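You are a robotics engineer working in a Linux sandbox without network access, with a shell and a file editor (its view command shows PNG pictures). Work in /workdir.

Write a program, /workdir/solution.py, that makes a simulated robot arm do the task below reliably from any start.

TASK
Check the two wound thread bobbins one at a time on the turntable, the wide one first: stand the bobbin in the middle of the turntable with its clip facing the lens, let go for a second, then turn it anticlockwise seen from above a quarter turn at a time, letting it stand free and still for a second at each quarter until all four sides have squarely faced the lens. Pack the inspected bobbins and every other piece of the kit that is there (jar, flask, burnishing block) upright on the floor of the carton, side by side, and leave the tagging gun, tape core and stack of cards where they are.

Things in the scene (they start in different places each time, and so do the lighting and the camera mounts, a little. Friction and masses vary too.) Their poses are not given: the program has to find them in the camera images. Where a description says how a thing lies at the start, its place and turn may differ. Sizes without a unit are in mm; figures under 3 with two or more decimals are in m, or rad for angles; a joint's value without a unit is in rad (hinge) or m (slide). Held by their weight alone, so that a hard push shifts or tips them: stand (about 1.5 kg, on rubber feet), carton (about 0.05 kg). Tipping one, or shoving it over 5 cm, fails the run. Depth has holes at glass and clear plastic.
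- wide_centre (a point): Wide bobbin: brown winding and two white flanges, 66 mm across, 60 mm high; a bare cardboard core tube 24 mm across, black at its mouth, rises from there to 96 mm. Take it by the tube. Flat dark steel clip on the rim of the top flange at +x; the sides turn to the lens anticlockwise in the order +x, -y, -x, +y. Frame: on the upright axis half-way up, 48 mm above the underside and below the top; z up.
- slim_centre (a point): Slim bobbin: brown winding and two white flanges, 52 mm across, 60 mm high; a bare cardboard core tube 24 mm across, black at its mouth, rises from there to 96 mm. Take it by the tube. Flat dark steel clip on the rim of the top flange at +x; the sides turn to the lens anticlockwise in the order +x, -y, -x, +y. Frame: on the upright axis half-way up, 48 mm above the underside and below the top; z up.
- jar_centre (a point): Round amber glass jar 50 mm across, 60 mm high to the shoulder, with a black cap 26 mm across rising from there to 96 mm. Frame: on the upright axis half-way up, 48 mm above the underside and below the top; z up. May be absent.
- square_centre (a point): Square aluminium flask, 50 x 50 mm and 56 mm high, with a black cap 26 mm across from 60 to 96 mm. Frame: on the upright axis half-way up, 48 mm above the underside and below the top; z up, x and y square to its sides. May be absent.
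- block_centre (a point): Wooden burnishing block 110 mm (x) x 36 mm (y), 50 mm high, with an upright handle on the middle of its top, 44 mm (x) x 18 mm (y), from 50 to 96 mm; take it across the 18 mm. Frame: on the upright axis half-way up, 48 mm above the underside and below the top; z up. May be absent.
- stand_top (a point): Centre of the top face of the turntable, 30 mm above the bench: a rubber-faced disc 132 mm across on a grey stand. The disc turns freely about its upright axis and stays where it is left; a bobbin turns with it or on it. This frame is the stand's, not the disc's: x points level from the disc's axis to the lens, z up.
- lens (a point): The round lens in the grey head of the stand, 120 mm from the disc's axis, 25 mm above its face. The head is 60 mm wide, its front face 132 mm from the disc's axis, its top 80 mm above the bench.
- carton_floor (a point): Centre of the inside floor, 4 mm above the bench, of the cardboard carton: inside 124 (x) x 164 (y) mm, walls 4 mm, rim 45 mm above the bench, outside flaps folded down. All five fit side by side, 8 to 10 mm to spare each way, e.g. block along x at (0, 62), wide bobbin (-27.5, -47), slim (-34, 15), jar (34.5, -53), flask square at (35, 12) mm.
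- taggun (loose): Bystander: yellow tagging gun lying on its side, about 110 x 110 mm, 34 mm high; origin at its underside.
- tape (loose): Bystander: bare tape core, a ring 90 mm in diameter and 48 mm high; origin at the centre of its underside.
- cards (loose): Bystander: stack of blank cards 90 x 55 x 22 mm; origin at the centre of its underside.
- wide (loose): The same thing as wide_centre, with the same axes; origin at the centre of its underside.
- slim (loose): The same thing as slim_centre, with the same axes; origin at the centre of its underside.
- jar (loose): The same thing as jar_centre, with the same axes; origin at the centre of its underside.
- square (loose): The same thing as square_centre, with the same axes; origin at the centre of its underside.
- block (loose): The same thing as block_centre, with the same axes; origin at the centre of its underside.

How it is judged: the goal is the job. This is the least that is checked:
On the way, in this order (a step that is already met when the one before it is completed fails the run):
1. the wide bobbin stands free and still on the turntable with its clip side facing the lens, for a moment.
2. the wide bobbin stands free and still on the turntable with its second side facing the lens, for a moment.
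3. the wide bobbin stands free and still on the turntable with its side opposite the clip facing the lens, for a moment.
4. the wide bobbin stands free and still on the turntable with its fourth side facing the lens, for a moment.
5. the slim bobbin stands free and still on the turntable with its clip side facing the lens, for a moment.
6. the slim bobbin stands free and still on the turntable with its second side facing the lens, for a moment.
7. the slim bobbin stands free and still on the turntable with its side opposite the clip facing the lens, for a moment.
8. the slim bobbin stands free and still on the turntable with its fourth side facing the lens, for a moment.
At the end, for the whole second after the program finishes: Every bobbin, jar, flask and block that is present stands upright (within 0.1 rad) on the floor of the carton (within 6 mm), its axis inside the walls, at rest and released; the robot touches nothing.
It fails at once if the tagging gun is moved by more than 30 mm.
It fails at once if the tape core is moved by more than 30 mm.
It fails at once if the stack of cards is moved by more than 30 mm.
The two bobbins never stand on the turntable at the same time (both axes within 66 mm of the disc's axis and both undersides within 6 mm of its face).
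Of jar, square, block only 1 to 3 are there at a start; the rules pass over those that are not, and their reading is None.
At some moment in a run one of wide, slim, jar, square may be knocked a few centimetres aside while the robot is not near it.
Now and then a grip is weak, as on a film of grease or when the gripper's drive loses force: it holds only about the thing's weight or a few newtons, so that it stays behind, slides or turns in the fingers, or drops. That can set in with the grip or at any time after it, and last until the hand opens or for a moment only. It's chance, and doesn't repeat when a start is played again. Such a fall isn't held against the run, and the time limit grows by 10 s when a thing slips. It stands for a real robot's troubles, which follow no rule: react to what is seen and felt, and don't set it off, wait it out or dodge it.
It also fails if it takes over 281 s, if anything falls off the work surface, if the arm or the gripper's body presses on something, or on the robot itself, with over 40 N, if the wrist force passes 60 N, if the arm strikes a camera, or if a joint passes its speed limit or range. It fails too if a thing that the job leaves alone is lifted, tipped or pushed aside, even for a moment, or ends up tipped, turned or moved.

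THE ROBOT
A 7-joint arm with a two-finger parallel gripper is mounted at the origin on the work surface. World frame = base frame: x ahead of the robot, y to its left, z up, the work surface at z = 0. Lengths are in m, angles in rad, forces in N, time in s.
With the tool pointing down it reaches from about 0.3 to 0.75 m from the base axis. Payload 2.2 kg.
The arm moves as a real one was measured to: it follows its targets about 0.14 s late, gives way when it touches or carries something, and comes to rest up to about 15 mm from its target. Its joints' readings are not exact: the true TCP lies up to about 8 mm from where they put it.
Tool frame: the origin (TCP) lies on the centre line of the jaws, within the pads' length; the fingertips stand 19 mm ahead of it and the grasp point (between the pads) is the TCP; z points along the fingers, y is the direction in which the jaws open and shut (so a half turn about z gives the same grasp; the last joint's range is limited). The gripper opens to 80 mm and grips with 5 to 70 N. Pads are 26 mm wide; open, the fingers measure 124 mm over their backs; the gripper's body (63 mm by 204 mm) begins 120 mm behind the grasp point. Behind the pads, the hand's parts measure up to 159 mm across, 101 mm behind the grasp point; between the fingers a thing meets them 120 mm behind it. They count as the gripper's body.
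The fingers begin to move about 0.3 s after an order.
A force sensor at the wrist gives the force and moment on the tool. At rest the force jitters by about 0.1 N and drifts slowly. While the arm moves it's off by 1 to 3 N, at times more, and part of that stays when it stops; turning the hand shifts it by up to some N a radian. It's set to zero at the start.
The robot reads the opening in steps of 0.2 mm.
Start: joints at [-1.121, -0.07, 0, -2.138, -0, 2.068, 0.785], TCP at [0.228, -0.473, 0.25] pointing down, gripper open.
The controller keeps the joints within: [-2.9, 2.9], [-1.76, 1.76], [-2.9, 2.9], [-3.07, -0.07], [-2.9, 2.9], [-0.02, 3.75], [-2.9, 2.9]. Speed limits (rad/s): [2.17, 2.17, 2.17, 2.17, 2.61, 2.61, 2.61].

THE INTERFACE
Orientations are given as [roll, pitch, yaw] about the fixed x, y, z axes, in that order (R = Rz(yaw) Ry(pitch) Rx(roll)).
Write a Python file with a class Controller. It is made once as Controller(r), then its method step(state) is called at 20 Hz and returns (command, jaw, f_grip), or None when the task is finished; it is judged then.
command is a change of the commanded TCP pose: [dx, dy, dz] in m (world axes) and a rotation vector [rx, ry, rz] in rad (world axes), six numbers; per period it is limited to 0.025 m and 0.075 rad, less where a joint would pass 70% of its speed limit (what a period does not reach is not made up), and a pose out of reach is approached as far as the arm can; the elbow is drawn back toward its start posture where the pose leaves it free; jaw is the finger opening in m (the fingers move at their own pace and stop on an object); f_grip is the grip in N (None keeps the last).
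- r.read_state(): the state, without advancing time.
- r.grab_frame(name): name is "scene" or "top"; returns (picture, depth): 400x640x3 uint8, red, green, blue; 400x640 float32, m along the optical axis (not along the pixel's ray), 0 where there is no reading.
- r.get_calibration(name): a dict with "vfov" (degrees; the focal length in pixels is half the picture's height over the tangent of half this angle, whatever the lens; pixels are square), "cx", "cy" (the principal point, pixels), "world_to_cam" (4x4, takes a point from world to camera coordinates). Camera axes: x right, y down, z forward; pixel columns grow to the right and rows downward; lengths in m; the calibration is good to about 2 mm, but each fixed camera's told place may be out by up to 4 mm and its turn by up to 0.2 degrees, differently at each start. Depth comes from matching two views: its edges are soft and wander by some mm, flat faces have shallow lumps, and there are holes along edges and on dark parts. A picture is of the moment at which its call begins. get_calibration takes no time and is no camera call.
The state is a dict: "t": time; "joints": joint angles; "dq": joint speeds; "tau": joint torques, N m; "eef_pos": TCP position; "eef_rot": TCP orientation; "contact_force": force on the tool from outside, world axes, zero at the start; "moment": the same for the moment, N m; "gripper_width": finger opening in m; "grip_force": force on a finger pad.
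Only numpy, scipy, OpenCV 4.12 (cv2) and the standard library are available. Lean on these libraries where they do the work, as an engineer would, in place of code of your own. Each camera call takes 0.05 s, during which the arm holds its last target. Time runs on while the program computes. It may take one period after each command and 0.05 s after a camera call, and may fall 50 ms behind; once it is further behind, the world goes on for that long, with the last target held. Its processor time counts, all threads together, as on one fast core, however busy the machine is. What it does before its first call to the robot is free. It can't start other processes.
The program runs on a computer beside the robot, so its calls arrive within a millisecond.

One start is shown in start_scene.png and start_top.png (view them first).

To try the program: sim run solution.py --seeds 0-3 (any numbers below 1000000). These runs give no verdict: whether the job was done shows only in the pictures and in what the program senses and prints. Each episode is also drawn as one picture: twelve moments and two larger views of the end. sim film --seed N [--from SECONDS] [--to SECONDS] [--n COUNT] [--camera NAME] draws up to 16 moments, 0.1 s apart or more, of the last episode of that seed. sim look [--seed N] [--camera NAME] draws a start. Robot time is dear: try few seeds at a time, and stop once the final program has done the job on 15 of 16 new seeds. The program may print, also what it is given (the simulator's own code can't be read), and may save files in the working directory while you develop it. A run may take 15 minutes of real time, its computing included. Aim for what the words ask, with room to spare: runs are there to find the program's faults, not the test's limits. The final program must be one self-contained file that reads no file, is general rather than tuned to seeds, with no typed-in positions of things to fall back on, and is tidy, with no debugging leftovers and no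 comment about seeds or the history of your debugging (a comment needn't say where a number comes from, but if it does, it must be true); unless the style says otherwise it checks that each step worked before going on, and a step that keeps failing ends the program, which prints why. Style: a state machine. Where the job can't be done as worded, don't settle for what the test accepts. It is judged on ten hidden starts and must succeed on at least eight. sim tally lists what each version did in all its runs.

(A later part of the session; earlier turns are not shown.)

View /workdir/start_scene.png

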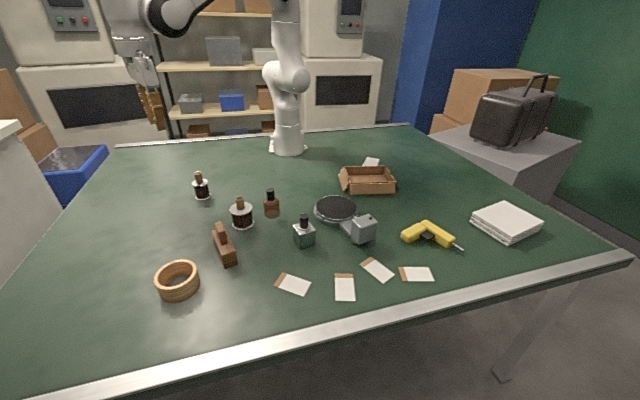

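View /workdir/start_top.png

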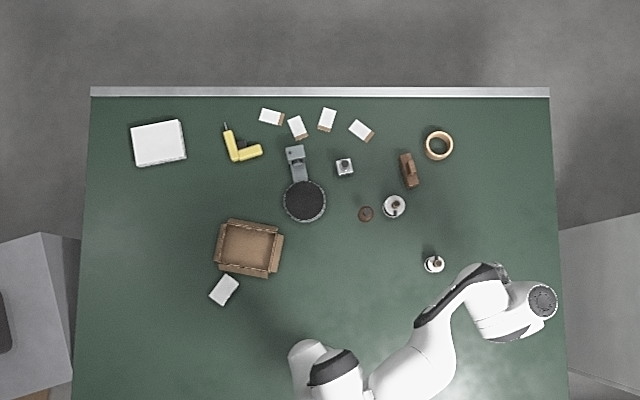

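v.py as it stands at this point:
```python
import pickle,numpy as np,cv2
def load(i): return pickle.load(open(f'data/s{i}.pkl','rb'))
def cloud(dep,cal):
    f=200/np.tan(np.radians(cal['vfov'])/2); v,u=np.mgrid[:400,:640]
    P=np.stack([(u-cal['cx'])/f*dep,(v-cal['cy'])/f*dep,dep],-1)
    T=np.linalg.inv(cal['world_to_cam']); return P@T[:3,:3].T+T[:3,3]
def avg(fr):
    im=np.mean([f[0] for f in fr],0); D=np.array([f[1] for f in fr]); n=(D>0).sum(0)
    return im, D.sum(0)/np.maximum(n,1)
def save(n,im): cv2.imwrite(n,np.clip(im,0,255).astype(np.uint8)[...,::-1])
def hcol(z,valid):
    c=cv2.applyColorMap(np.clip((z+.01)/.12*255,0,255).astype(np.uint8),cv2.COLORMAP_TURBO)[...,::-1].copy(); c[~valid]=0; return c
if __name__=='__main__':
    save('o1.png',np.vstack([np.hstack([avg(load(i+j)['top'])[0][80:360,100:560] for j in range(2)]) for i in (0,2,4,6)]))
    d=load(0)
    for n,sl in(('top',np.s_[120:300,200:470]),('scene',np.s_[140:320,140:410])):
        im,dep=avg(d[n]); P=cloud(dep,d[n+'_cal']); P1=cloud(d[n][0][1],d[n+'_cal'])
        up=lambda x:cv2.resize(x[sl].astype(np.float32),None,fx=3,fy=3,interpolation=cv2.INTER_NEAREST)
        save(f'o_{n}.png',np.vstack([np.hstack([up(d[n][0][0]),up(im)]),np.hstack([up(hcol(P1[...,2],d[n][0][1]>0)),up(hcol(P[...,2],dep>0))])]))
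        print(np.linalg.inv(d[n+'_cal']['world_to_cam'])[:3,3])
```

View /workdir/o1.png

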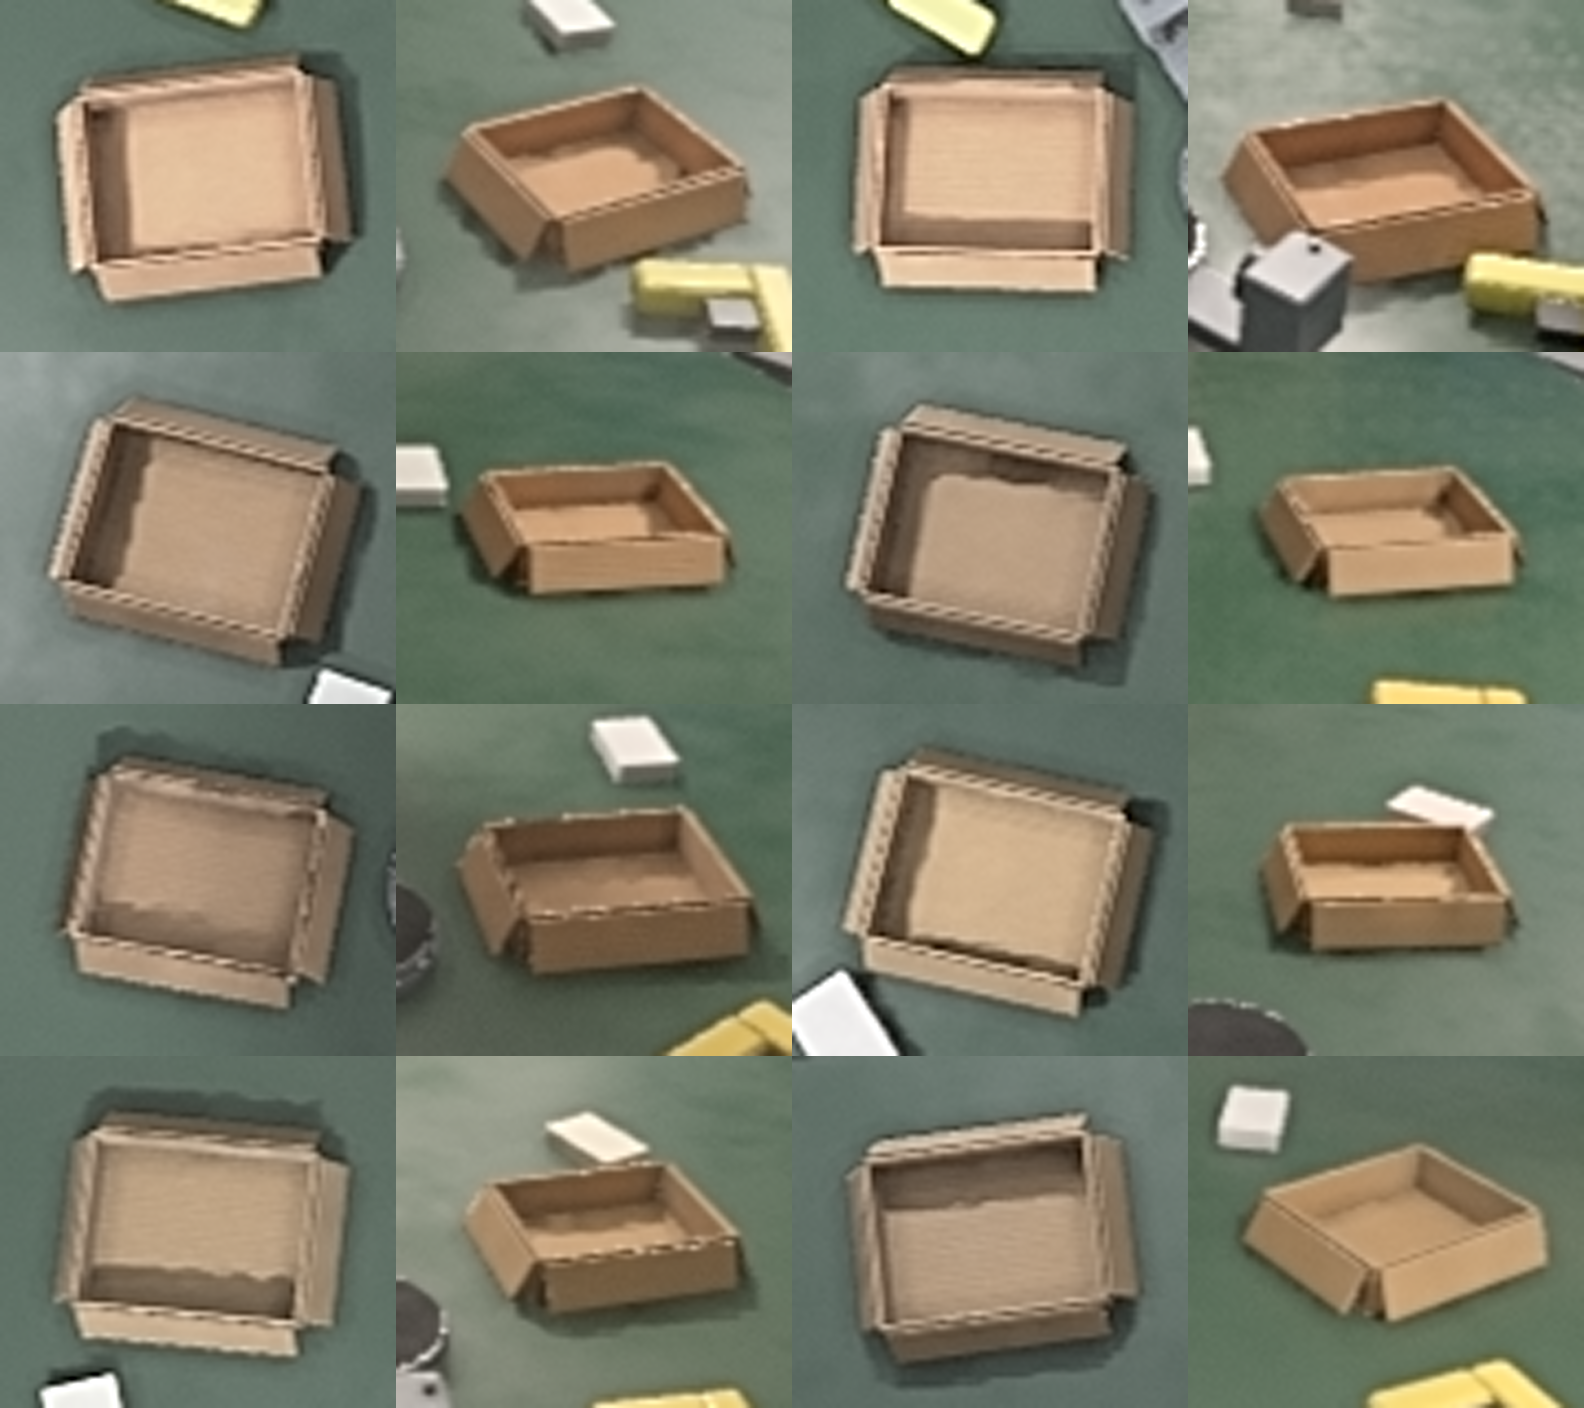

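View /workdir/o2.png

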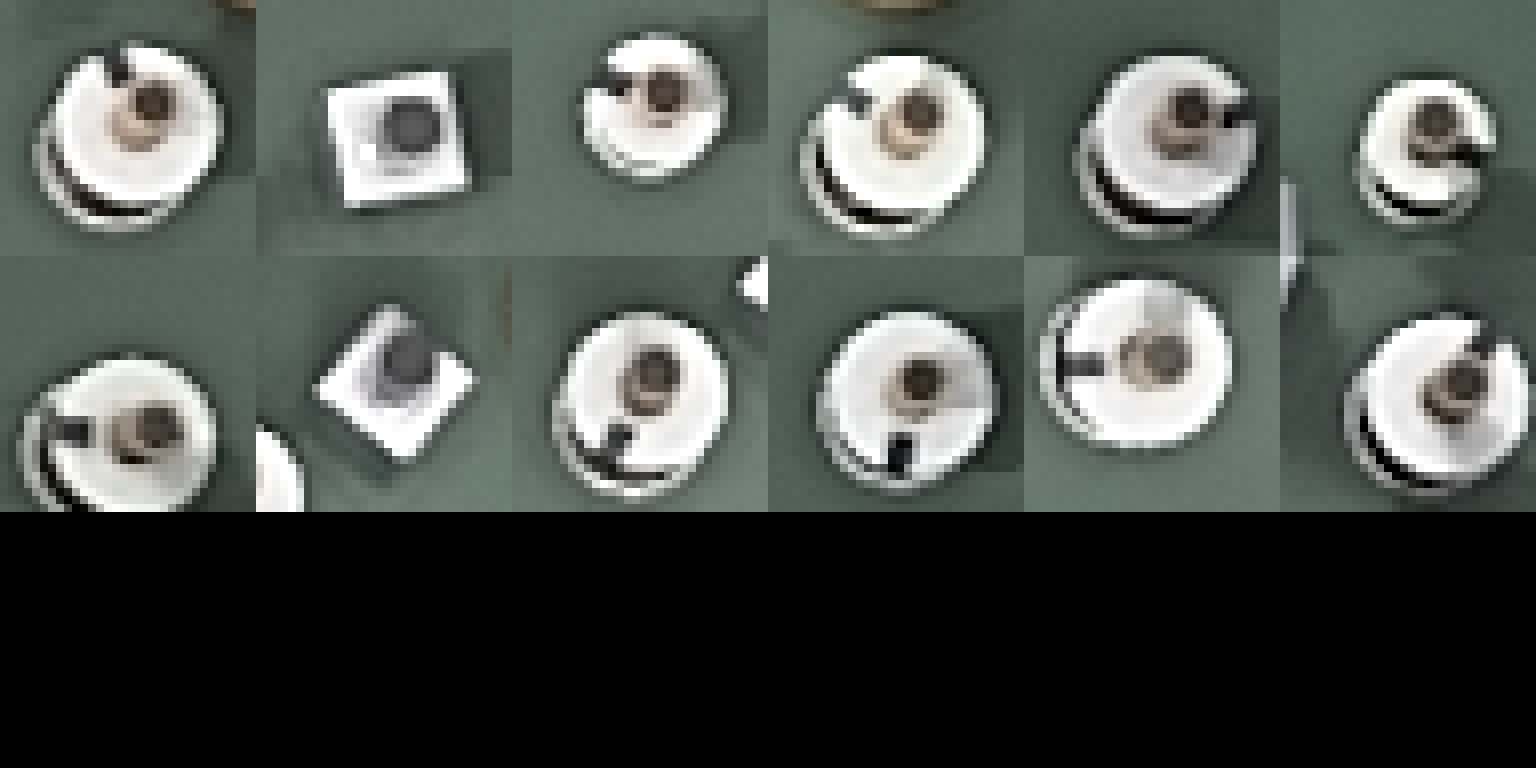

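```bash
cd /workdir; cat > vis.py <<'E'
import numpy as np
import cv2
from scipy import ndimage, optimize
from scipy.spatial.transform import Rotation

cv2.setNumThreads(1)

# ---------------------------------------------------------------- geometry

HEIGHT = 0.096                  # of every piece of the kit
SHOULDER = 0.060                # where its tube, cap or handle begins
RADIUS = {"wide": 0.033, "slim": 0.026, "jar": 0.025}
HALF = {"square": (0.025, 0.025), "block": (0.055, 0.018)}
NECK = {"wide": 0.024, "slim": 0.024, "jar": 0.026, "square": 0.026, "block": 0.018}
BOBBINS = ("wide", "slim")
DISC_Z, DISC_R = 0.030, 0.066
FLOOR_Z, RIM_Z, WALL = 0.004, 0.045, 0.004
INSIDE = (0.062, 0.082)         # half sizes of the carton's floor


def wrap(angle, period=2 * np.pi):
    return (angle + period / 2) % period - period / 2


def unit(angle):
    return np.array([np.cos(angle), np.sin(angle)])


def turn(xy, angle):
    c, s = unit(angle)
    return np.asarray(xy) @ np.array([[c, s], [-s, c]])


def bearing(xy):
    return np.arctan2(xy[1], xy[0])


def circle(radius, n=24):
    return radius * unit(np.arange(n) * 2 * np.pi / n).T


def rectangle(hx, hy, x=0.0):
    return np.array([[x + hx, hy], [x - hx, hy], [x - hx, -hy], [x + hx, -hy]])


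def at(outline, *heights):
    """A flat outline repeated at each of the heights, as 3-D points."""
    return np.vstack([np.c_[outline, np.full(len(outline), z)] for z in heights])


def posed(points, pose, z=0.0):
    """Points of an upright thing in the world, given its (x, y, yaw)."""
    return np.c_[turn(points[:, :2], pose[2]) + pose[:2], points[:, 2] + z]


# A model is a list of (colour name, convex set of points), to be painted in order.

def prism(name, outline, z0, z1):
    return [(name + " side", at(outline, z0, z1)), (name, at(outline, z1))]


def box(name, outline, z0, z1):
    sides = [(f"{name} side {i}", at(outline[[i - 1, i]], z0, z1)) for i in range(4)]
    return sides + [(name, at(outline, z1))]


def bobbin_model(r, cl=0.014, cw=0.0045, ro=0.001, wi=0.004, zc=0.062):
    return (prism("foot", circle(r), 0, 0.003)
            + [("winding", at(circle(r - wi), 0.003, 0.057)),
               ("flange", at(circle(r), 0.057, SHOULDER)),
               ("clip", at(rectangle(cl / 2, cw, r + ro - cl / 2), SHOULDER, zc))]
            + prism("tube", circle(0.012), SHOULDER, HEIGHT)
            + [("mouth", at(circle(0.009), HEIGHT))])


def carton_model(out=0.022, low=0.008, short=0.0):
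    hx, hy = INSIDE
    inner, outer = rectangle(hx, hy), rectangle(hx + WALL, hy + WALL)
    walls, flaps, rims = [], [], []
    for i in range(4):
        edge = [i - 1, i]
        normal = unit(i * np.pi / 2)
        hinge = inner[edge] + WALL * normal
        hinge = hinge - short * np.sign(hinge) * np.abs(normal[::-1])
        walls.append((f"wall {i}", at(inner[edge], FLOOR_Z, RIM_Z)))
        flaps.append((f"flap {i}", np.r_[at(hinge, RIM_Z), at(hinge + out * normal, low)]))
        rims.append((f"rim {i}", at(np.r_[inner[edge], outer[edge]], RIM_Z)))
    return [("floor", at(inner, FLOOR_Z))] + walls + flaps + rims


def stand_model(rb=0.072, zb=0.018, aw=0.025, za=0.012, hl=0.05, rr=0.0665):
    return ([("arm", at(rectangle(0.045, aw, 0.095), 0, za))]
            + prism("base", circle(rb, 48), 0, zb)
            + [("disc side", at(circle(rr, 48), zb, DISC_Z)), ("disc", at(circle(rr-.0015, 48), DISC_Z))]
            + box("head", rectangle(hl / 2, 0.030, 0.132 + hl / 2), 0, 0.080))


MODELS = {
    "wide": bobbin_model(RADIUS["wide"]),
    "slim": bobbin_model(RADIUS["slim"]),
    "jar": (prism("glass", circle(0.025), 0, SHOULDER)
            + prism("cap", circle(0.013), SHOULDER, HEIGHT)),
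    "square": (box("body", rectangle(0.025, 0.025), 0, 0.056)
               + prism("cap", circle(0.013), 0.056, HEIGHT)),
    "block": (box("body", rectangle(0.055, 0.018), 0, 0.050)
              + box("handle", rectangle(0.022, 0.009), 0.050, HEIGHT)),
    "carton": carton_model(),
    "stand": stand_model(),
}


class View:
    """One averaged colour and depth picture, with its calibration."""

    def __init__(self, frames, calibration):
        self.rgb = np.mean([f[0] for f in frames], axis=0, dtype=np.float32)
        depths = np.array([f[1] for f in frames])
        hits = (depths > 0).sum(axis=0)
        self.valid = hits > 0
        depth = depths.sum(axis=0) / np.maximum(hits, 1)
        rows, cols = depth.shape
        self.focal = rows / 2 / np.tan(np.radians(calibration["vfov"]) / 2)
        self.centre = np.array([calibration["cx"], calibration["cy"]])
        self.to_cam = np.asarray(calibration["world_to_cam"])
        self.eye = -self.to_cam[:3, :3].T @ self.to_cam[:3, 3]
        uv = np.dstack(np.meshgrid(np.arange(cols), np.arange(rows)))
        self.rays = np.dstack([(uv - self.centre) / self.focal, np.ones_like(depth)]) @ self.to_cam[:3, :3]
        self.points = self.eye + self.rays * depth[..., None]

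    def project(self, points):
        cam = points @ self.to_cam[:3, :3].T + self.to_cam[:3, 3]
        return cam[:, :2] / cam[:, 2:] * self.focal + self.centre


class Fit:
    """Matches a painted model to a picture; the colours of its faces are solved for."""

    ZOOM, SECTORS, BLUR = 4, 12, 0.8

    def __init__(self, view, model, pose, z, margin=3, ignore=(), chroma=2.0):
        self.view, self.z = view, z
        self.names = sorted({name for name, _ in model})
        self.points = np.vstack([p for _, p in model])
        ends = np.cumsum([len(p) for _, p in model])
        self.parts = [(self.SECTORS + self.names.index(name), slice(end - len(p), end))
                      for (name, p), end in zip(model, ends)]
        uv = view.project(posed(self.points, pose, z))
        size = np.array(view.valid.shape[::-1])
        self.corner = np.clip(uv.min(axis=0) - margin - 2, 0, size - 8).astype(int)
        far = np.clip(uv.max(axis=0) + margin + 3, self.corner + 8, size).astype(int)
        self.window = np.s_[self.corner[1]:far[1], self.corner[0]:far[0]]
        self.shape = rows, cols = tuple((far - self.corner)[::-1])
        v, u = np.mgrid[:rows * self.ZOOM, :cols * self.ZOOM]
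        angle = np.arctan2(v - v.mean(), u - u.mean())
        self.background = (angle % (2 * np.pi) / (2 * np.pi) * self.SECTORS).astype(np.uint8) % self.SECTORS
        self.count = self.SECTORS + len(self.names)
        self.bins = ((v // self.ZOOM) * cols + u // self.ZOOM) * self.count
        covered = self.coverage(pose)[..., self.SECTORS:].sum(axis=2) > 0.5
        self.used = ndimage.distance_transform_edt(~covered) <= margin
        for points in ignore:
            self.used &= ~view.outline(points)[self.window]
        picture = cv2.GaussianBlur(view.rgb[self.window], (0, 0), self.BLUR)
        picture = cv2.cvtColor(picture, cv2.COLOR_RGB2YCrCb) * [1, chroma, chroma]
        self.pixels = picture[self.used]

    def coverage(self, pose):
        uv = self.view.project(posed(self.points, pose, self.z))
        uv = np.round((((uv - self.corner + 0.5) * self.ZOOM) - 0.5) * 16).astype(np.int32)
        labels = self.background.copy()
        for label, part in self.parts:
            cv2.fillConvexPoly(labels, cv2.convexHull(uv[part]), label, shift=4)
        counts = np.bincount((self.bins + labels).ravel(), minlength=np.prod(self.shape) * self.count)
        share = counts.reshape(*self.shape, self.count).astype(np.float32) / self.ZOOM ** 2
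        return cv2.GaussianBlur(share, (3, 3), self.BLUR)

    def cost(self, pose):
        share = self.coverage(pose)[self.used].astype(float)
        weight = np.full(self.count, 0.05)
        prior = np.tile(self.pixels.mean(axis=0), (self.count, 1))
        if "clip" in self.names:
            clip = self.SECTORS + self.names.index("clip")
            weight[clip], prior[clip] = 100.0, (60, 0, 0)
        self.colours = np.linalg.solve(share.T @ share + np.diag(weight),
                                       share.T @ self.pixels + weight[:, None] * prior)
        self.miss = ((share @ self.colours - self.pixels) ** 2).sum(axis=1)
        return np.sqrt(self.miss + 100).mean() - 10

    def refine(self, pose, step):
        simplex = np.vstack([np.zeros(3), np.eye(3)])
        best = optimize.minimize(lambda d: self.cost(pose + d * step), simplex[0], method="Nelder-Mead",
                                 options=dict(initial_simplex=simplex, xatol=0.05, fatol=1.0, maxfev=90))
        return pose + best.x * step, best.fun
E
cat > t1.py <<'E'
from v import *
import vis,time
from vis import *
def outline(self,points):
    m=np.zeros(self.valid.shape,np.uint8); cv2.fillConvexPoly(m,cv2.convexHull(np.round(self.project(points)).astype(np.int32)),1); return m>0
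View.outline=outline
for i in range(8):
    d=load(i); V=View(d['top'][:4],d['top_cal']); P=V.points; z=P[...,2]
    r=np.hypot(P[...,0],P[...,1]); area=V.valid&(P[...,0]>.15)&(r<.85)
    m=area&(abs(z)<.012); co=np.linalg.lstsq(np.c_[P[m][:,:2],np.ones(m.sum())],z[m],rcond=None)[0]
    z=np.where(V.valid,z-P[...,:2]@co[:2]-co[2],0); print(i,co.round(4))
    robot=ndimage.binary_dilation(z>.125,iterations=5)
    lab,n=ndimage.label(area&(z>.062)&~robot)
    for k in range(1,n+1):
        m=lab==k
        if m.sum()<6: continue
        top=m&(z>z[m].max()-.012); c=P[top].mean(0)
        def ring(r0,r1,h):
            Q=V.eye+V.rays*((h-V.eye[2])/V.rays[...,2:]); rr=np.hypot(*(Q[...,:2]-c[:2]).transpose(2,0,1)); return (rr>=r0)&(rr<r1)
        a=ring(0,.012,.096); b=ring(.014,.023,.06); e=ring(0,.035,.06)
        print('  ',c.round(3),'zmax %.3f'%z[m].max(),'n',m.sum(),'n>45',((z>.04)&ring(0,.045,.06)).sum(),'hole %.2f'%(~V.valid[b]).mean(),'core',V.rgb[a].mean(0).round(),'ring',np.median(V.rgb[b],0).round())
E
OMP_NUM_THREADS=1 python3 t1.py
```

```text
0 [-0.0001  0.0002  0.0037]
   [ 0.692 -0.079  0.083] zmax 0.086 n 223 n>45 316 hole 0.00 core [170. 176. 179.] ring [172. 178. 181.]
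   [ 0.665 -0.191  0.098] zmax 0.101 n 64 n>45 71 hole 0.72 core [85. 85. 82.] ring [88. 84. 76.]
   [ 0.636 -0.283  0.087] zmax 0.090 n 113 n>45 269 hole 0.00 core [128. 116. 107.] ring [230. 226. 222.]
   [ 0.471 -0.252  0.09 ] zmax 0.094 n 84 n>45 190 hole 0.00 core [107. 108. 108.] ring [230. 230. 231.]
   [ 0.423 -0.383  0.091] zmax 0.096 n 116 n>45 285 hole 0.01 core [164. 135. 116.] ring [152. 119. 100.]
   [ 0.417 -0.126  0.087] zmax 0.091 n 71 n>45 153 hole 0.00 core [133. 122. 114.] ring [243. 240. 238.]
1 [-0.0003  0.0036  0.0014]
   [0.717 0.073 0.077] zmax 0.084 n 194 n>45 294 hole 0.00 core [166. 170. 177.] ring [172. 176. 182.]
   [ 0.615 -0.304  0.088] zmax 0.095 n 100 n>45 238 hole 0.00 core [141. 131. 119.] ring [237. 237. 230.]
   [ 0.5   -0.192  0.077] zmax 0.084 n 79 n>45 218 hole 0.00 core [176. 145. 125.] ring [171. 138. 118.]
   [ 0.481 -0.316  0.084] zmax 0.092 n 92 n>45 193 hole 0.00 core [155. 147. 137.] ring [214. 215. 207.]
   [ 0.421 -0.173  0.092] zmax 0.098 n 63 n>45 65 hole 0.86 core [113. 110. 106.] ring [106.  96.  83.]
2 [ 0.0009 -0.0008  0.0032]
   [ 0.674 -0.253  0.089] zmax 0.092 n 137 n>45 293 hole 0.00 core [100.  93.  86.] ring [184. 177. 174.]
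   [ 0.599 -0.133  0.095] zmax 0.098 n 94 n>45 197 hole 0.00 core [74. 75. 76.] ring [126. 127. 129.]
   [0.559 0.012 0.086] zmax 0.089 n 236 n>45 324 hole 0.00 core [153. 160. 164.] ring [150. 158. 161.]
   [ 0.554 -0.403  0.096] zmax 0.097 n 115 n>45 206 hole 0.00 core [103.  94.  86.] ring [170. 172. 171.]
   [ 0.467 -0.229  0.083] zmax 0.084 n 86 n>45 236 hole 0.02 core [159. 130. 109.] ring [143. 121. 103.]
   [ 0.353 -0.35   0.092] zmax 0.095 n 64 n>45 70 hole 0.78 core [72. 70. 68.] ring [70. 62. 56.]
3 [-0.0002 -0.002   0.0015]
   [ 0.626 -0.108  0.083] zmax 0.088 n 71 n>45 144 hole 0.00 core [101.  94.  86.] ring [234. 232. 226.]
   [ 0.576 -0.023  0.08 ] zmax 0.086 n 230 n>45 322 hole 0.00 core [163. 166. 170.] ring [162. 166. 169.]
   [ 0.504 -0.167  0.087] zmax 0.092 n 74 n>45 192 hole 0.00 core [ 99. 101. 101.] ring [155. 159. 159.]
   [ 0.463 -0.418  0.084] zmax 0.088 n 93 n>45 262 hole 0.01 core [110. 104.  96.] ring [202. 201. 194.]
4 [-0.0002 -0.0003  0.0045]
   [ 0.676 -0.055  0.081] zmax 0.084 n 197 n>45 283 hole 0.00 core [141. 146. 150.] ring [142. 147. 150.]
   [ 0.663 -0.271  0.085] zmax 0.086 n 77 n>45 183 hole 0.01 core [92. 93. 93.] ring [222. 222. 224.]
   [ 0.613 -0.192  0.093] zmax 0.095 n 162 n>45 292 hole 0.00 core [113. 106. 100.] ring [230. 229. 227.]
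   [ 0.487 -0.306  0.091] zmax 0.093 n 61 n>45 64 hole 0.75 core [117. 112. 108.] ring [110. 101.  90.]
   [ 0.475 -0.414  0.087] zmax 0.090 n 73 n>45 157 hole 0.00 core [155. 148. 141.] ring [248. 248. 245.]
5 [-0.0006  0.0007  0.0041]
   [ 0.743 -0.022  0.087] zmax 0.091 n 210 n>45 302 hole 0.00 core [140. 143. 149.] ring [140. 144. 150.]
   [ 0.648 -0.102  0.088] zmax 0.092 n 68 n>45 138 hole 0.00 core [119. 111. 100.] ring [207. 201. 194.]
   [ 0.522 -0.306  0.088] zmax 0.091 n 75 n>45 174 hole 0.00 core [66. 69. 69.] ring [147. 154. 156.]
   [ 0.46  -0.161  0.09 ] zmax 0.093 n 136 n>45 255 hole 0.00 core [117. 110. 102.] ring [223. 223. 221.]
6 [ 0.0017 -0.0037 -0.0021]
   [0.678 0.008 0.079] zmax 0.087 n 222 n>45 305 hole 0.00 core [148. 153. 157.] ring [149. 154. 158.]
   [ 0.626 -0.138  0.084] zmax 0.091 n 96 n>45 228 hole 0.00 core [136. 112.  93.] ring [110.  92.  76.]
   [ 0.584 -0.335  0.082] zmax 0.088 n 77 n>45 175 hole 0.00 core [136. 134. 129.] ring [146. 143. 138.]
   [ 0.535 -0.244  0.084] zmax 0.090 n 78 n>45 173 hole 0.00 core [105. 108. 108.] ring [164. 167. 169.]
   [ 0.489 -0.115  0.095] zmax 0.103 n 59 n>45 62 hole 0.80 core [80. 76. 72.] ring [85. 81. 73.]
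   [ 0.318 -0.35   0.082] zmax 0.089 n 86 n>45 239 hole 0.00 core [157. 152. 146.] ring [240. 238. 235.]
7 [ 0.0041 -0.0008 -0.0032]
   [ 0.679 -0.058  0.077] zmax 0.084 n 200 n>45 292 hole 0.00 core [179. 184. 189.] ring [177. 182. 187.]
   [ 0.656 -0.283  0.081] zmax 0.088 n 92 n>45 184 hole 0.00 core [138. 133. 127.] ring [186. 189. 186.]
   [ 0.599 -0.195  0.084] zmax 0.091 n 81 n>45 180 hole 0.00 core [85. 86. 88.] ring [196. 198. 202.]
   [ 0.538 -0.285  0.086] zmax 0.095 n 100 n>45 232 hole 0.00 core [119. 112. 107.] ring [225. 222. 221.]
   [ 0.462 -0.128  0.09 ] zmax 0.097 n 60 n>45 60 hole 0.87 core [94. 91. 89.] ring [86. 80. 71.]
   [ 0.444 -0.252  0.079] zmax 0.088 n 101 n>45 269 hole 0.00 core [152. 124. 108.] ring [114.  89.  77.]
```

```bash
cd /workdir; python3 - <<'E'
s=open('vis.py').read()
s=s.replace('''        return cam[:, :2] / cam[:, 2:] * self.focal + self.centre
''','''        return cam[:, :2] / cam[:, 2:] * self.focal + self.centre

    def outline(self, points):
        """Mask of the pixels covered by the hull of the points."""
        mask = np.zeros(self.valid.shape, np.uint8)
        cv2.fillConvexPoly(mask, cv2.convexHull(np.round(self.project(points)).astype(np.int32)), 1)
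        return mask > 0

    def on_plane(self, mask, z):
        """World x, y of the masked pixels, taken to lie at height z."""
        rays = self.rays[mask]
        return self.eye[:2] + rays[:, :2] * (z - self.eye[2]) / rays[:, 2:]
''')
s=s.replace("def __init__(self, view, model, pose, z, margin=3, ignore=(), chroma=2.0):","def __init__(self, view, model, pose, z, margin=3, ignore=(), region=None, chroma=2.0):")
s=s.replace("uv = view.project(posed(self.points, pose, z))\n        size","uv = view.project(posed(self.points, pose, z) if region is None else region)\n        size")
s=s.replace('''        covered = self.coverage(pose)[..., self.SECTORS:].sum(axis=2) > 0.5
        self.used = ndimage.distance_transform_edt(~covered) <= margin
''','''        if region is None:
            covered = self.coverage(pose)[..., self.SECTORS:].sum(axis=2) > 0.5
        else:
            covered = view.outline(region)[self.window]
        self.used = ndimage.distance_transform_edt(~covered) <= margin
''')
s+='''

class Overhead(View):
    """The top camera's view, and the things that can be found in it."""

    def __init__(self, frames, calibration):
        super().__init__(frames, calibration)
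        xy, z = self.points[..., :2], self.points[..., 2]
        self.area = self.valid & (xy[..., 0] > 0.12) & (np.hypot(xy[..., 0], xy[..., 1]) < 0.86)
        bench = self.points[::3, ::3][(self.area & (np.abs(z) < 0.014))[::3, ::3]]
        plane = np.linalg.lstsq(np.c_[bench[:, :2], np.ones(len(bench))], bench[:, 2], rcond=None)[0]
        self.height = np.where(self.valid, z - xy @ plane[:2] - plane[2], 0)
        self.robot = cv2.dilate((self.height > 0.16).astype(np.uint8), np.ones((11, 11))) > 0
        self.area &= ~self.robot
        red, green, blue = np.moveaxis(self.rgb, 2, 0)
        self.brown = (red > 1.06 * green) & (green - blue < 2.2 * (red - green))

    def peaks(self, base=0.0):
        """Places of the things that are about as tall as an upright piece."""
        labels, count = ndimage.label(self.area & (self.height > base + 0.064))
        found = []
        for i, window in enumerate(ndimage.find_objects(labels)):
            heights = np.where(labels[window] == i + 1, self.height[window], 0)
            while (heights > 0).sum() >= 12 and heights.max() > base + 0.074:
                xy = self.points[window][..., :2]
                summit = xy[np.unravel_index(heights.argmax(), heights.shape)]
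                near = np.linalg.norm(xy - summit, axis=2) < 0.040
                found.append(xy[near & (heights > heights.max() - 0.012)].mean(axis=0))
                heights[near] = 0
        return found

    def fit(self, kind, xy, yaw=None, z=0.0, ignore=(), region=None):
        """Pose and misfit of an upright piece near xy; without a yaw, all are tried."""
        period = {"square": np.pi / 2, "block": np.pi}.get(kind, 2 * np.pi)
        pose = np.r_[xy, yaw or 0.0]
        if region is None:
            reach = np.hypot(*HALF[kind]) if kind in HALF else RADIUS[kind]
            first = posed(at(circle(reach + 0.002), 0, SHOULDER), pose, z)
        for size in (0.004, 0.001):
            fit = Fit(self, MODELS[kind], pose, z, ignore=ignore,
                      region=region if region is not None else first if size > 0.001 else None)
            if kind in BOBBINS and size > 0.001:
                plain = Fit(self, [p for p in MODELS[kind] if p[0] != "clip"], pose, z, ignore=ignore,
                      region=region if region is not None else first)
                pose, cost = plain.refine(pose, np.array([size, size, 0]))
                continue
            if kind != "jar" and (yaw is None or kind in BOBBINS):
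                yaw = min(np.arange(0, period, 0.2), key=lambda a: fit.cost(np.r_[pose[:2], a]))
                pose[2] = yaw
            pose, cost = fit.refine(pose, np.array([size, size, 0.0 if kind == "jar" else 0.08]))
        self.last=fit
        return pose, cost

    def identify(self, xy, z=0.0):
        """Which piece stands at xy."""
        shoulder = (self.outline(posed(at(circle(0.023), SHOULDER), np.r_[xy, 0], z))
                    & ~self.outline(posed(at(circle(0.013), SHOULDER, HEIGHT), np.r_[xy, 0], z)))
        if (~self.valid[shoulder]).mean() > 0.45:
            return "jar"
        if self.brown[shoulder].mean() > 0.5:
            return "block"
        region = posed(at(circle(0.036), 0, SHOULDER), np.r_[xy, 0], z)
        c={kind: self.fit(kind, xy, z=z, region=region)[1] for kind in ("wide", "slim", "square")}
        print({k:round(float(v),1) for k,v in c.items()})
        return min(c,key=c.get)

    def find_stand(self):
        dark = self.rgb.max(axis=2) < 0.6 * np.percentile(self.rgb[self.area], 99)
        flat = self.area & dark & (np.abs(self.height - DISC_Z) < 0.016)
        room = ndimage.distance_transform_edt(ndimage.binary_closing(flat))
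        centre = self.on_plane(room > 0.8 * room.max(), DISC_Z).mean(axis=0)
        guesses = [np.r_[centre, bearing(p - centre)] for p in self.peaks()
                   if 0.125 < np.linalg.norm(p - centre) < 0.19]
        if not guesses:
            return None
        neck = at(rectangle(0.015, 0.015, 0.095), 0.012)
        head = at(rectangle(0.018, 0.024, 0.157), 0.080)
        pose = min(guesses, key=lambda g: self.rgb[self.outline(posed(neck, g)) | self.outline(posed(head, g))].std())
        for size in (0.004, 0.001):
            self.last=Fit(self, MODELS["stand"], pose, 0.0)
            pose, _ = self.last.refine(pose, np.array([1, 1, 6]) * size)
        return pose

    def find_carton(self):
        labels, _ = ndimage.label(ndimage.binary_opening(self.brown & self.area))
        sizes = np.bincount(labels.ravel(), minlength=2)[1:]
        if sizes.max() < 1000:
            return None
        xy = self.on_plane(labels == sizes.argmax() + 1, 0.015)
        yaw = min(np.arange(0, np.pi, 0.02), key=lambda a: np.ptp(xy @ unit(a)))
        local = turn(xy, -yaw)
        centre = turn((local.min(axis=0) + local.max(axis=0)) / 2, yaw)
        return self.fit_carton(np.r_[centre, wrap(yaw, np.pi)])

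    def fit_carton(self, pose, ignore=()):
        for size in (0.004, 0.001):
            floor = posed(at(rectangle(INSIDE[0] - 0.006, INSIDE[1] - 0.006), RIM_Z), pose)
            self.last=fit = Fit(self, MODELS["carton"], pose, 0.0, ignore=[floor, *ignore], chroma=3.0)
            pose, _ = fit.refine(pose, np.array([1, 1, 10]) * size)
        return pose
'''
open('vis.py','w').write(s)
E
cat > t2.py <<'E'
from v import *
import vis,time
from vis import *
def show(f,pose,sz=200):
    f.cost(pose); m=f.coverage(pose)@f.colours; p=np.zeros_like(m); p[f.used]=f.pixels; m[~f.used]=0
    c=lambda x:cv2.resize(cv2.cvtColor((x/[1,2,2]).astype(np.float32),cv2.COLOR_YCrCb2RGB),(sz,sz),interpolation=cv2.INTER_NEAREST)
    return np.vstack([c(p),c(m)])
if __name__=='__main__':
  rows=[];res={}
  for i in range(8):
    d=load(i); t=time.process_time(); V=Overhead(d['top'][:3],d['top_cal']);t1=time.process_time(); r=[]
    st=V.find_stand(); r.append(show(V.last,st)); t2=time.process_time(); ca=V.find_carton(); r.append(show(V.last,ca)); t3=time.process_time()
    res[i]={'stand':st,'carton':ca}; print(i,st.round(4),ca.round(4),'times',t1-t,t2-t1,t3-t2)
    for p in V.peaks():
        if np.linalg.norm(p-st[:2]-.157*unit(st[2]))<.04: continue
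        t=time.process_time();k=V.identify(p);t1=time.process_time(); pose,c=V.fit(k,p); r.append(show(V.last,pose)); res[i][k]=pose
        print('  ',k,pose.round(4),'d',((pose[:2]-p)*1e3).round(1),'%.1f'%c,'t %.2f %.2f'%(t1-t,time.process_time()-t1))
    rows.append(np.hstack((r+[r[0]*0]*3)[:7]))
  save('o1.png',np.vstack(rows[:4])); save('o2.png',np.vstack(rows[4:])); pickle.dump(res,open('data/res.pkl','wb'))
E
export OMP_NUM_THREADS=1 OPENBLAS_NUM_THREADS=1; python3 t2.py
```

View /workdir/o2.png

```text
0 [ 0.5678  0.0047 -0.5784] [0.5422 0.2589 0.1076] times 0.4361163079999999 0.33903603700000007 0.24613437799999982
   jar [ 0.6666 -0.1948  0.    ] d [ 1.5 -3.7] 1.3 t 0.00 0.10
{'wide': 3.2, 'slim': 16.2, 'square': 15.1}
   wide [ 0.6353 -0.2818  0.3078] d [-1.1  1.4] 3.4 t 0.47 0.22
{'wide': 15.5, 'slim': 8.1, 'square': 2.8}
   square [ 0.4664 -0.2521  0.1664] d [-4.   0.3] 2.8 t 0.55 0.14
   block [ 0.4204 -0.3816  0.8155] d [-3.5  0.9] 3.1 t 0.00 0.19
{'wide': 15.8, 'slim': 3.7, 'square': 11.9}
   slim [ 0.4169 -0.126   1.1474] d [-0.9  0.2] 4.2 t 0.44 0.18
1 [ 0.5889 -0.0106  0.551 ] [ 0.5905  0.2057 -0.0483] times 0.23180831200000007 0.6159331689999998 0.33811520500000025
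{'wide': 2.7, 'slim': 14.8, 'square': 16.6}
   wide [ 0.6159 -0.3017  0.938 ] d [1.8 1.7] 2.8 t 0.62 0.21
   block [ 0.4982 -0.1879  1.082 ] d [-1.9  5.3] 4.7 t 0.00 0.21
{'wide': 13.6, 'slim': 2.8, 'square': 10.2}
   slim [ 0.4859 -0.3135  1.6094] d [3.8 0.7] 3.0 t 0.50 0.17
   jar [ 0.4205 -0.1709  0.    ] d [0.6 1.1] 1.6 t 0.00 0.12
2 [ 0.4277  0.08   -0.4764] [ 0.441   0.4025 -0.2181] times 0.6296179660000005 0.43047404 0.3579368110000001
{'wide': 5.5, 'slim': 15.8, 'square': 15.5}
   wide [ 0.6753 -0.2489  4.9751] d [3.1 3. ] 6.0 t 0.43 0.17
{'wide': 8.2, 'slim': 5.7, 'square': 3.5}
   square [ 0.6046 -0.1302  0.5583] d [3.3 2.6] 4.1 t 0.52 0.11
{'wide': 12.5, 'slim': 3.4, 'square': 10.2}
   slim [ 0.5575 -0.4077  0.3675] d [ 3.4 -5. ] 4.4 t 0.42 0.16
   block [ 0.4675 -0.2312  0.1977] d [ 0.1 -2.2] 2.7 t 0.00 0.21
   jar [ 0.3522 -0.3512  0.    ] d [ 0.1 -0.3] 1.3 t 0.00 0.15
3 [ 0.4271 -0.038   0.106 ] [ 0.3945  0.3619 -0.1718] times 0.2314144589999998 0.41307888799999937 0.31279086199999995
{'wide': 16.2, 'slim': 4.6, 'square': 13.6}
   slim [ 0.6289 -0.1072  4.3015] d [2.7 0.8] 6.0 t 0.50 0.16
{'wide': 11.4, 'slim': 7.2, 'square': 4.7}
   square [ 0.4976 -0.1688  0.015 ] d [-5.2 -0.3] 6.1 t 0.58 0.14
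{'wide': 6.2, 'slim': 18.2, 'square': 16.8}
   wide [ 0.4635 -0.4166  1.4769] d [1.1 2.4] 6.9 t 0.49 0.19
4 [ 0.545   0.0185 -0.5228] [ 0.5503  0.2354 -0.1683] times 0.17671324500000019 0.4558019479999995 0.3410732740000011
{'wide': 15.2, 'slim': 6.6, 'square': 4.1}
   square [ 0.6605 -0.2681  0.8895] d [-3.8  3.3] 4.2 t 0.50 0.15
{'wide': 3.4, 'slim': 18.5, 'square': 17.1}
   wide [ 0.6108 -0.1944  2.6195] d [-1.8 -2.2] 3.4 t 0.51 0.14
   jar [ 0.4917 -0.3075  0.    ] d [ 4.4 -0.4] 2.6 t 0.00 0.08
{'wide': 15.8, 'slim': 4.7, 'square': 13.4}
   slim [ 0.4775 -0.4114  2.8451] d [2.3 2.2] 5.8 t 0.50 0.19
5 [ 0.5979  0.0193 -0.2507] [ 0.392   0.2527 -0.2332] times 0.21740133200000145 0.4063649859999998 0.2893092750000008
{'wide': 13.6, 'slim': 4.9, 'square': 12.8}
   slim [ 0.6513 -0.1014  3.7956] d [5.1 0.1] 6.1 t 0.41 0.15
{'wide': 9.5, 'slim': 5.1, 'square': 2.4}
   square [ 0.5206 -0.3042  1.1849] d [-1.8  0.4] 2.7 t 0.53 0.14
{'wide': 5.0, 'slim': 22.7, 'square': 17.6}
   wide [ 0.4593 -0.1626  2.9325] d [-0.8 -2.2] 5.6 t 0.41 0.17
6 [ 0.5274  0.028  -1.8675] [ 0.4592  0.2785 -0.0792] times 0.18140832299999943 0.32509735200000023 0.2720755359999991
{'wide': 7.1, 'slim': 7.6, 'square': 5.3}
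   square [0.6845 0.0057 1.4039] d [ 5.7 -1.8] 6.2 t 0.41 0.10
   block [ 0.6201 -0.1343  2.4157] d [-6.3  3.8] 2.0 t 0.00 0.15
{'wide': 10.4, 'slim': 2.8, 'square': 8.8}
   slim [ 0.5856 -0.3275  2.4002] d [1.8 7.6] 3.9 t 0.50 0.16
{'wide': 10.3, 'slim': 5.4, 'square': 2.7}
   square [ 0.5335 -0.2373  0.1642] d [-1.7  4.4] 3.2 t 0.45 0.10
{'wide': 5.0, 'slim': 19.2, 'square': 16.7}
   wide [ 0.3169 -0.3439  1.6419] d [-2.2  6.6] 5.4 t 0.44 0.17
7 [ 0.5389 -0.0104 -2.1408] [0.5125 0.3447 0.1637] times 0.520365309999999 0.37964416299999826 0.2210651700000028
{'wide': 10.0, 'slim': 9.0, 'square': 7.6}
   square [ 0.6951 -0.0611 -0.3317] d [16.5 -4.2] 7.0 t 0.49 0.17
{'wide': 15.6, 'slim': 5.7, 'square': 12.5}
   slim [ 0.6594 -0.2777  2.6991] d [1.2 3.9] 7.9 t 0.52 0.20
{'wide': 14.1, 'slim': 8.7, 'square': 7.3}
   square [ 0.5992 -0.1957  1.1875] d [-0.4 -0.3] 9.2 t 0.55 0.15
{'wide': 6.5, 'slim': 17.6, 'square': 16.7}
   wide [ 0.5384 -0.2817  5.7152] d [-0.6  3.9] 7.2 t 0.61 0.20
   block [ 0.4451 -0.2487  1.7673] d [0.6 2.9] 3.1 t 0.00 0.21
```

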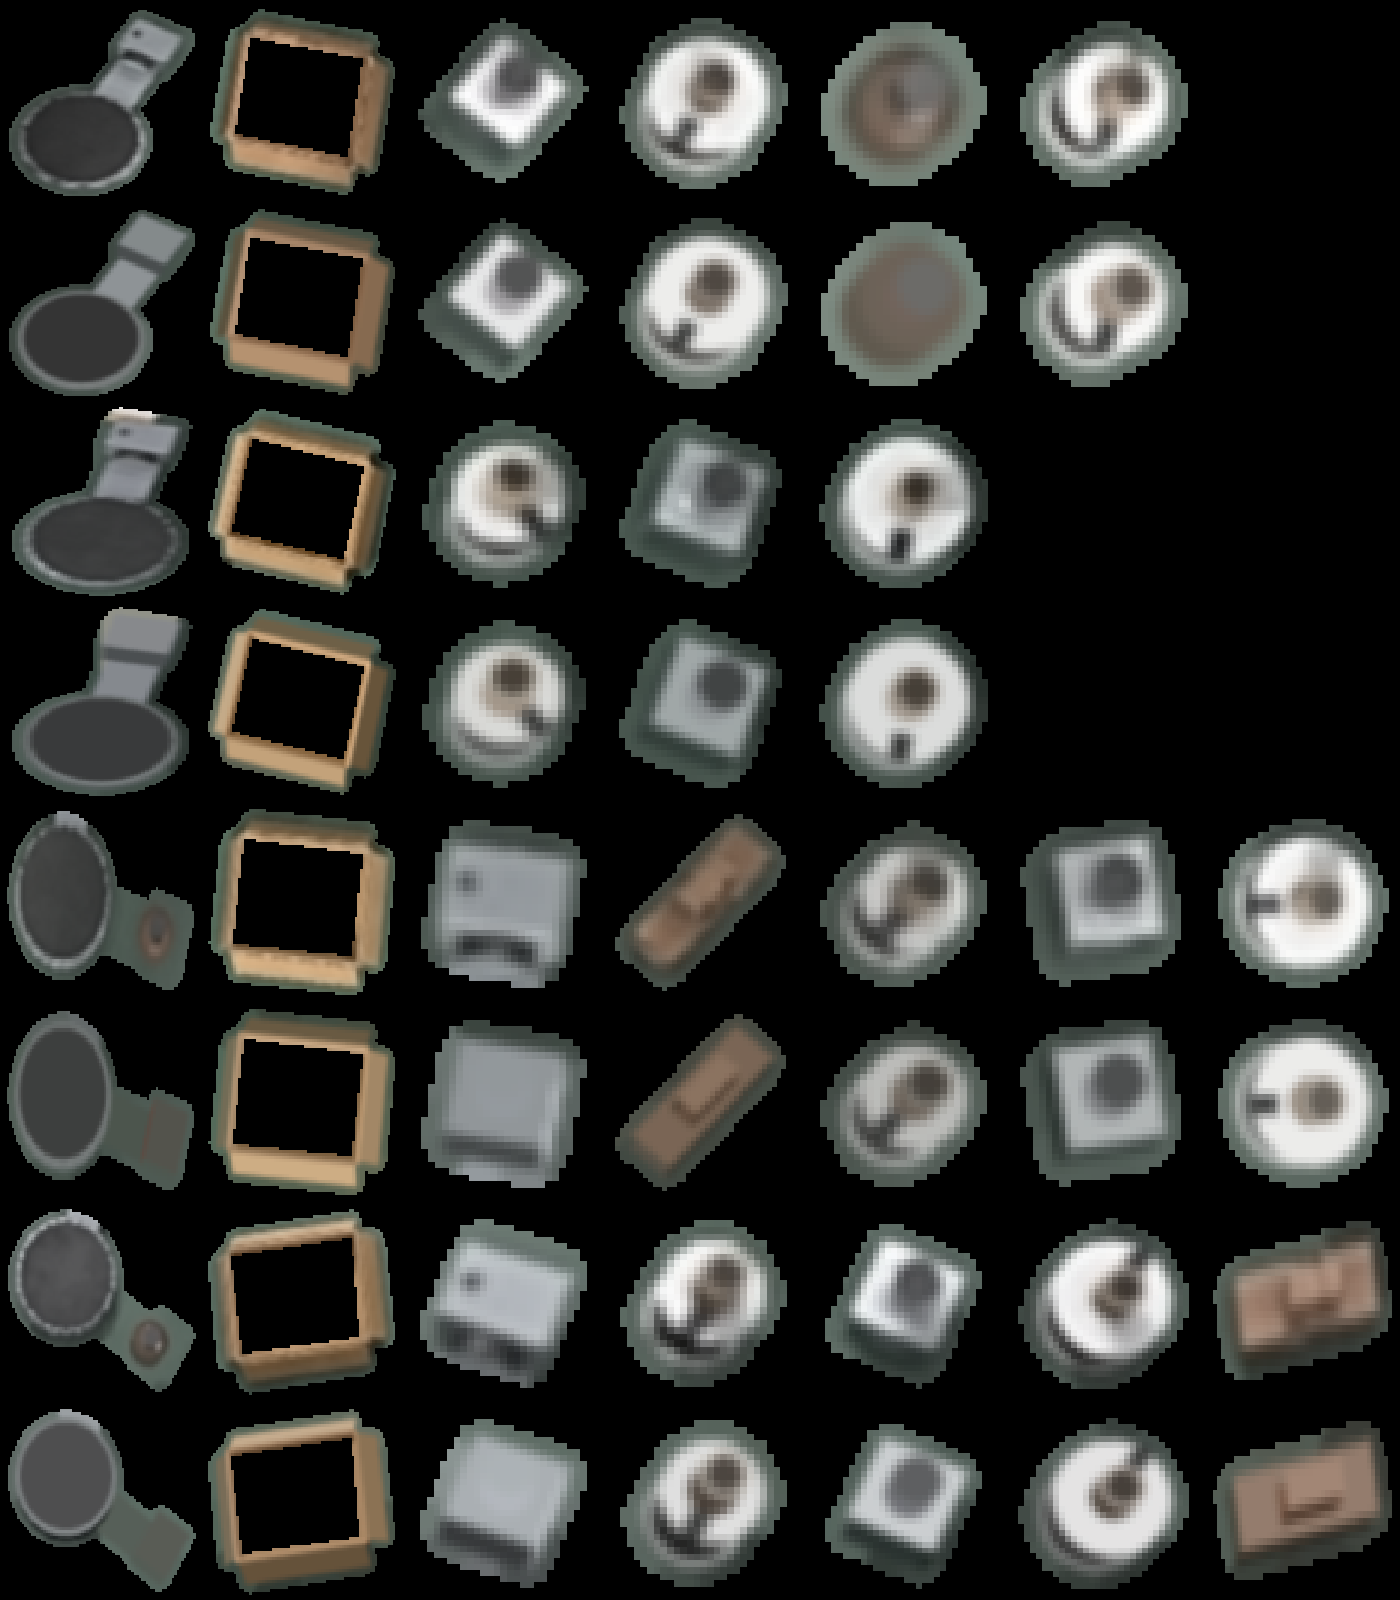

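```bash
cd /workdir; python3 - <<'E'
s=open('vis.py').read()
s=s.replace('''        neck = at(rectangle(0.015, 0.015, 0.095), 0.012)
        head = at(rectangle(0.018, 0.024, 0.157), 0.080)
        pose = min(guesses, key=lambda g: self.rgb[self.outline(posed(neck, g)) | self.outline(posed(head, g))].std())
''','''        neck = at(rectangle(0.012, 0.015, 0.090), 0.012)
        head = at(rectangle(0.018, 0.024, 0.157), 0.080)

        def likeness(guess):
            tall = self.height[self.outline(posed(head, guess))] > 0.066
            red, green, blue = np.median(self.rgb[self.outline(posed(neck, guess))], axis=0)
            return tall.mean() + 5 * min(red, blue) / green

        pose = max(guesses, key=likeness)
''')
s=s.replace("        pose = max(guesses, key=likeness)\n","        pose = max(guesses, key=likeness);print([round(float(likeness(g)),2) for g in guesses])\n")
open('vis.py','w').write(s)
E
export OMP_NUM_THREADS=1 OPENBLAS_NUM_THREADS=1; python3 t2.py | grep -E '^\[|^[0-9]'
cat > t3.py <<'E'
from v import *
from vis import *
import sys
res=pickle.load(open('data/res.pkl','rb'))
Vs={i:Overhead(load(i)['top'],load(i)['top_cal']) for i in range(8)}
Ss={i:View(load(i)['scene'],load(i)['scene_cal']) for i in range(8)}
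def tune(kinds,mk,x0,step,views,**kw):
    x=np.array(x0); items=[[V[i],k,res[i][k].copy()] for V in views for i in res for k in kinds if k in res[i]]
    for it in range(3):
        fits=[]
        for e in items:
            V,k,p=e
            ign=[posed(at(rectangle(.056,.076),RIM_Z),p)] if k=='carton' else []
            for sz in (.003,.001) if it==0 else (.001,):
                f=Fit(V,mk(k,x),e[2],0,ignore=ign,**kw); e[2],c=f.refine(e[2],np.array([sz,sz,.02]))
            fits.append(f)
        def cost(d):
            t=0
            for f,(V,k,p) in zip(fits,items): f.points=np.vstack([q for _,q in mk(k,x+d*step)]); t+=np.log(f.cost(p))
            return t/len(fits)
        n=len(x); r=optimize.minimize(cost,np.zeros(n),method='Nelder-Mead',options=dict(initial_simplex=np.vstack([np.zeros(n),np.eye(n)]),maxfev=150)); x=x+r.x*step; print(kinds,(x*1e3).round(1),np.exp(r.fun),flush=True)
    return items
w=sys.argv[1]
if w=='c':
    it=tune(['carton'],lambda k,x:carton_model(*x),[.022,.008,0],.003,[Vs,Ss],chroma=3)
    for a,b in zip(it[:8],it[8:]): print(((a[2]-b[2])*1e3).round(1))
if w=='s':
    it=tune(['stand'],lambda k,x:stand_model(*x),[.072,.018,.025,.012,.05,.0665],.002,[Vs,Ss])
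    for a,b in zip(it[:8],it[8:]): print(((a[2]-b[2])*1e3).round(1))
if w=='b': tune(['wide','slim'],lambda k,x:bobbin_model(RADIUS[k],*x),[.014,.0045,.001,.004,.062],.0015,[Vs])
if w=='j':
    tune(['jar'],lambda k,x:[("glass side",at(circle(x[0]),0,x[1])),("glass",np.r_[at(circle(x[0]),x[1]),at(circle(x[2]),.06)])]+prism("cap",circle(x[2]),.06,.096),[.025,.055,.013],.002,[Vs])
E
for w in c s b j; do python3 t3.py $w > $w.txt & done; wait; cat c.txt s.txt b.txt j.txt
```

```text
[5.65]
0 [ 0.5678  0.0047 -0.5784] [0.5422 0.2589 0.1076] times 0.17936089600000016 0.47118964499999993 0.3359103080000001
[5.65]
1 [ 0.5889 -0.0106  0.551 ] [ 0.5905  0.2057 -0.0483] times 0.21185799900000024 0.6310243020000001 0.2701823430000001
[5.61]
2 [ 0.4277  0.08   -0.4764] [ 0.441   0.4025 -0.2181] times 0.17817845900000062 0.4124393159999995 0.27588215199999944
[5.76, 4.59]
3 [ 0.4271 -0.038   0.106 ] [ 0.3945  0.3619 -0.1718] times 0.600751583000001 0.2947675889999992 0.24512799200000046
[5.58]
4 [ 0.545   0.0185 -0.5228] [ 0.5503  0.2354 -0.1683] times 0.22548946999999941 0.46844212000000063 0.3672428649999997
[5.74, 4.27]
5 [ 0.5979  0.0193 -0.2507] [ 0.392   0.2527 -0.2332] times 0.20302491800000055 0.4980137869999979 0.2796753150000022
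[5.6, 4.55]
6 [ 0.5263  0.0273 -0.1402] [ 0.4592  0.2785 -0.0792] times 0.1988521789999993 0.40694438099999886 0.36281920700000114
[5.55, 4.51]
7 [ 0.5393 -0.0102 -0.3217] [0.5125 0.3447 0.1637] times 0.49520435900000237 0.4739305079999987 0.31977284399999917
['carton'] [20.7  8.   0.7] 4.388977203195044
['carton'] [20.   8.2  0.7] 4.07857625146202
['carton'] [19.7  8.5  0.7] 3.992981257856965
[13.6 -2.  -2.6]
[-6.   9.   1.4]
[  8.   -0.6 -13.4]
[-3.  -1.6 -4.9]
[ 3.7 -3.6 -3. ]
[4.2 1.3 7.5]
[-1.9 -2.2  3.3]
[ 1.1 -5.7  9.1]
['stand'] [68.9 20.1 23.8 16.2 45.8 66.6] 4.295626022823918
['stand'] [68.9 20.2 23.8 16.3 45.8 66.6] 4.041078951185321
['stand'] [68.9 20.2 23.8 18.3 45.8 66.6] 4.04763466651815
[ 12.4   3.2 -19.3]
[-3.7 10.9  3.3]
[3.5 0.2 5.1]
[-4.1 -1.8  4.8]
[-0.6 -5.6  2.3]
[  0.3   3.5 -16. ]
[-0.6 -3.1  9.3]
[-0.2 -3.2  4.1]
['wide', 'slim'] [15.5  4.7  0.2  4.7 61.9] 4.623804332047224
['wide', 'slim'] [15.6  4.7  0.2  4.7 62.3] 4.606421791541154
['wide', 'slim'] [15.6  4.7  0.2  4.7 62.3] 4.600390166868371
['jar'] [24.8 55.2 13.8] 1.362749955075297
['jar'] [24.8 55.2 13.8] 1.3596834337614896
['jar'] [24.8 55.2 13.8] 1.3577870766613123
```

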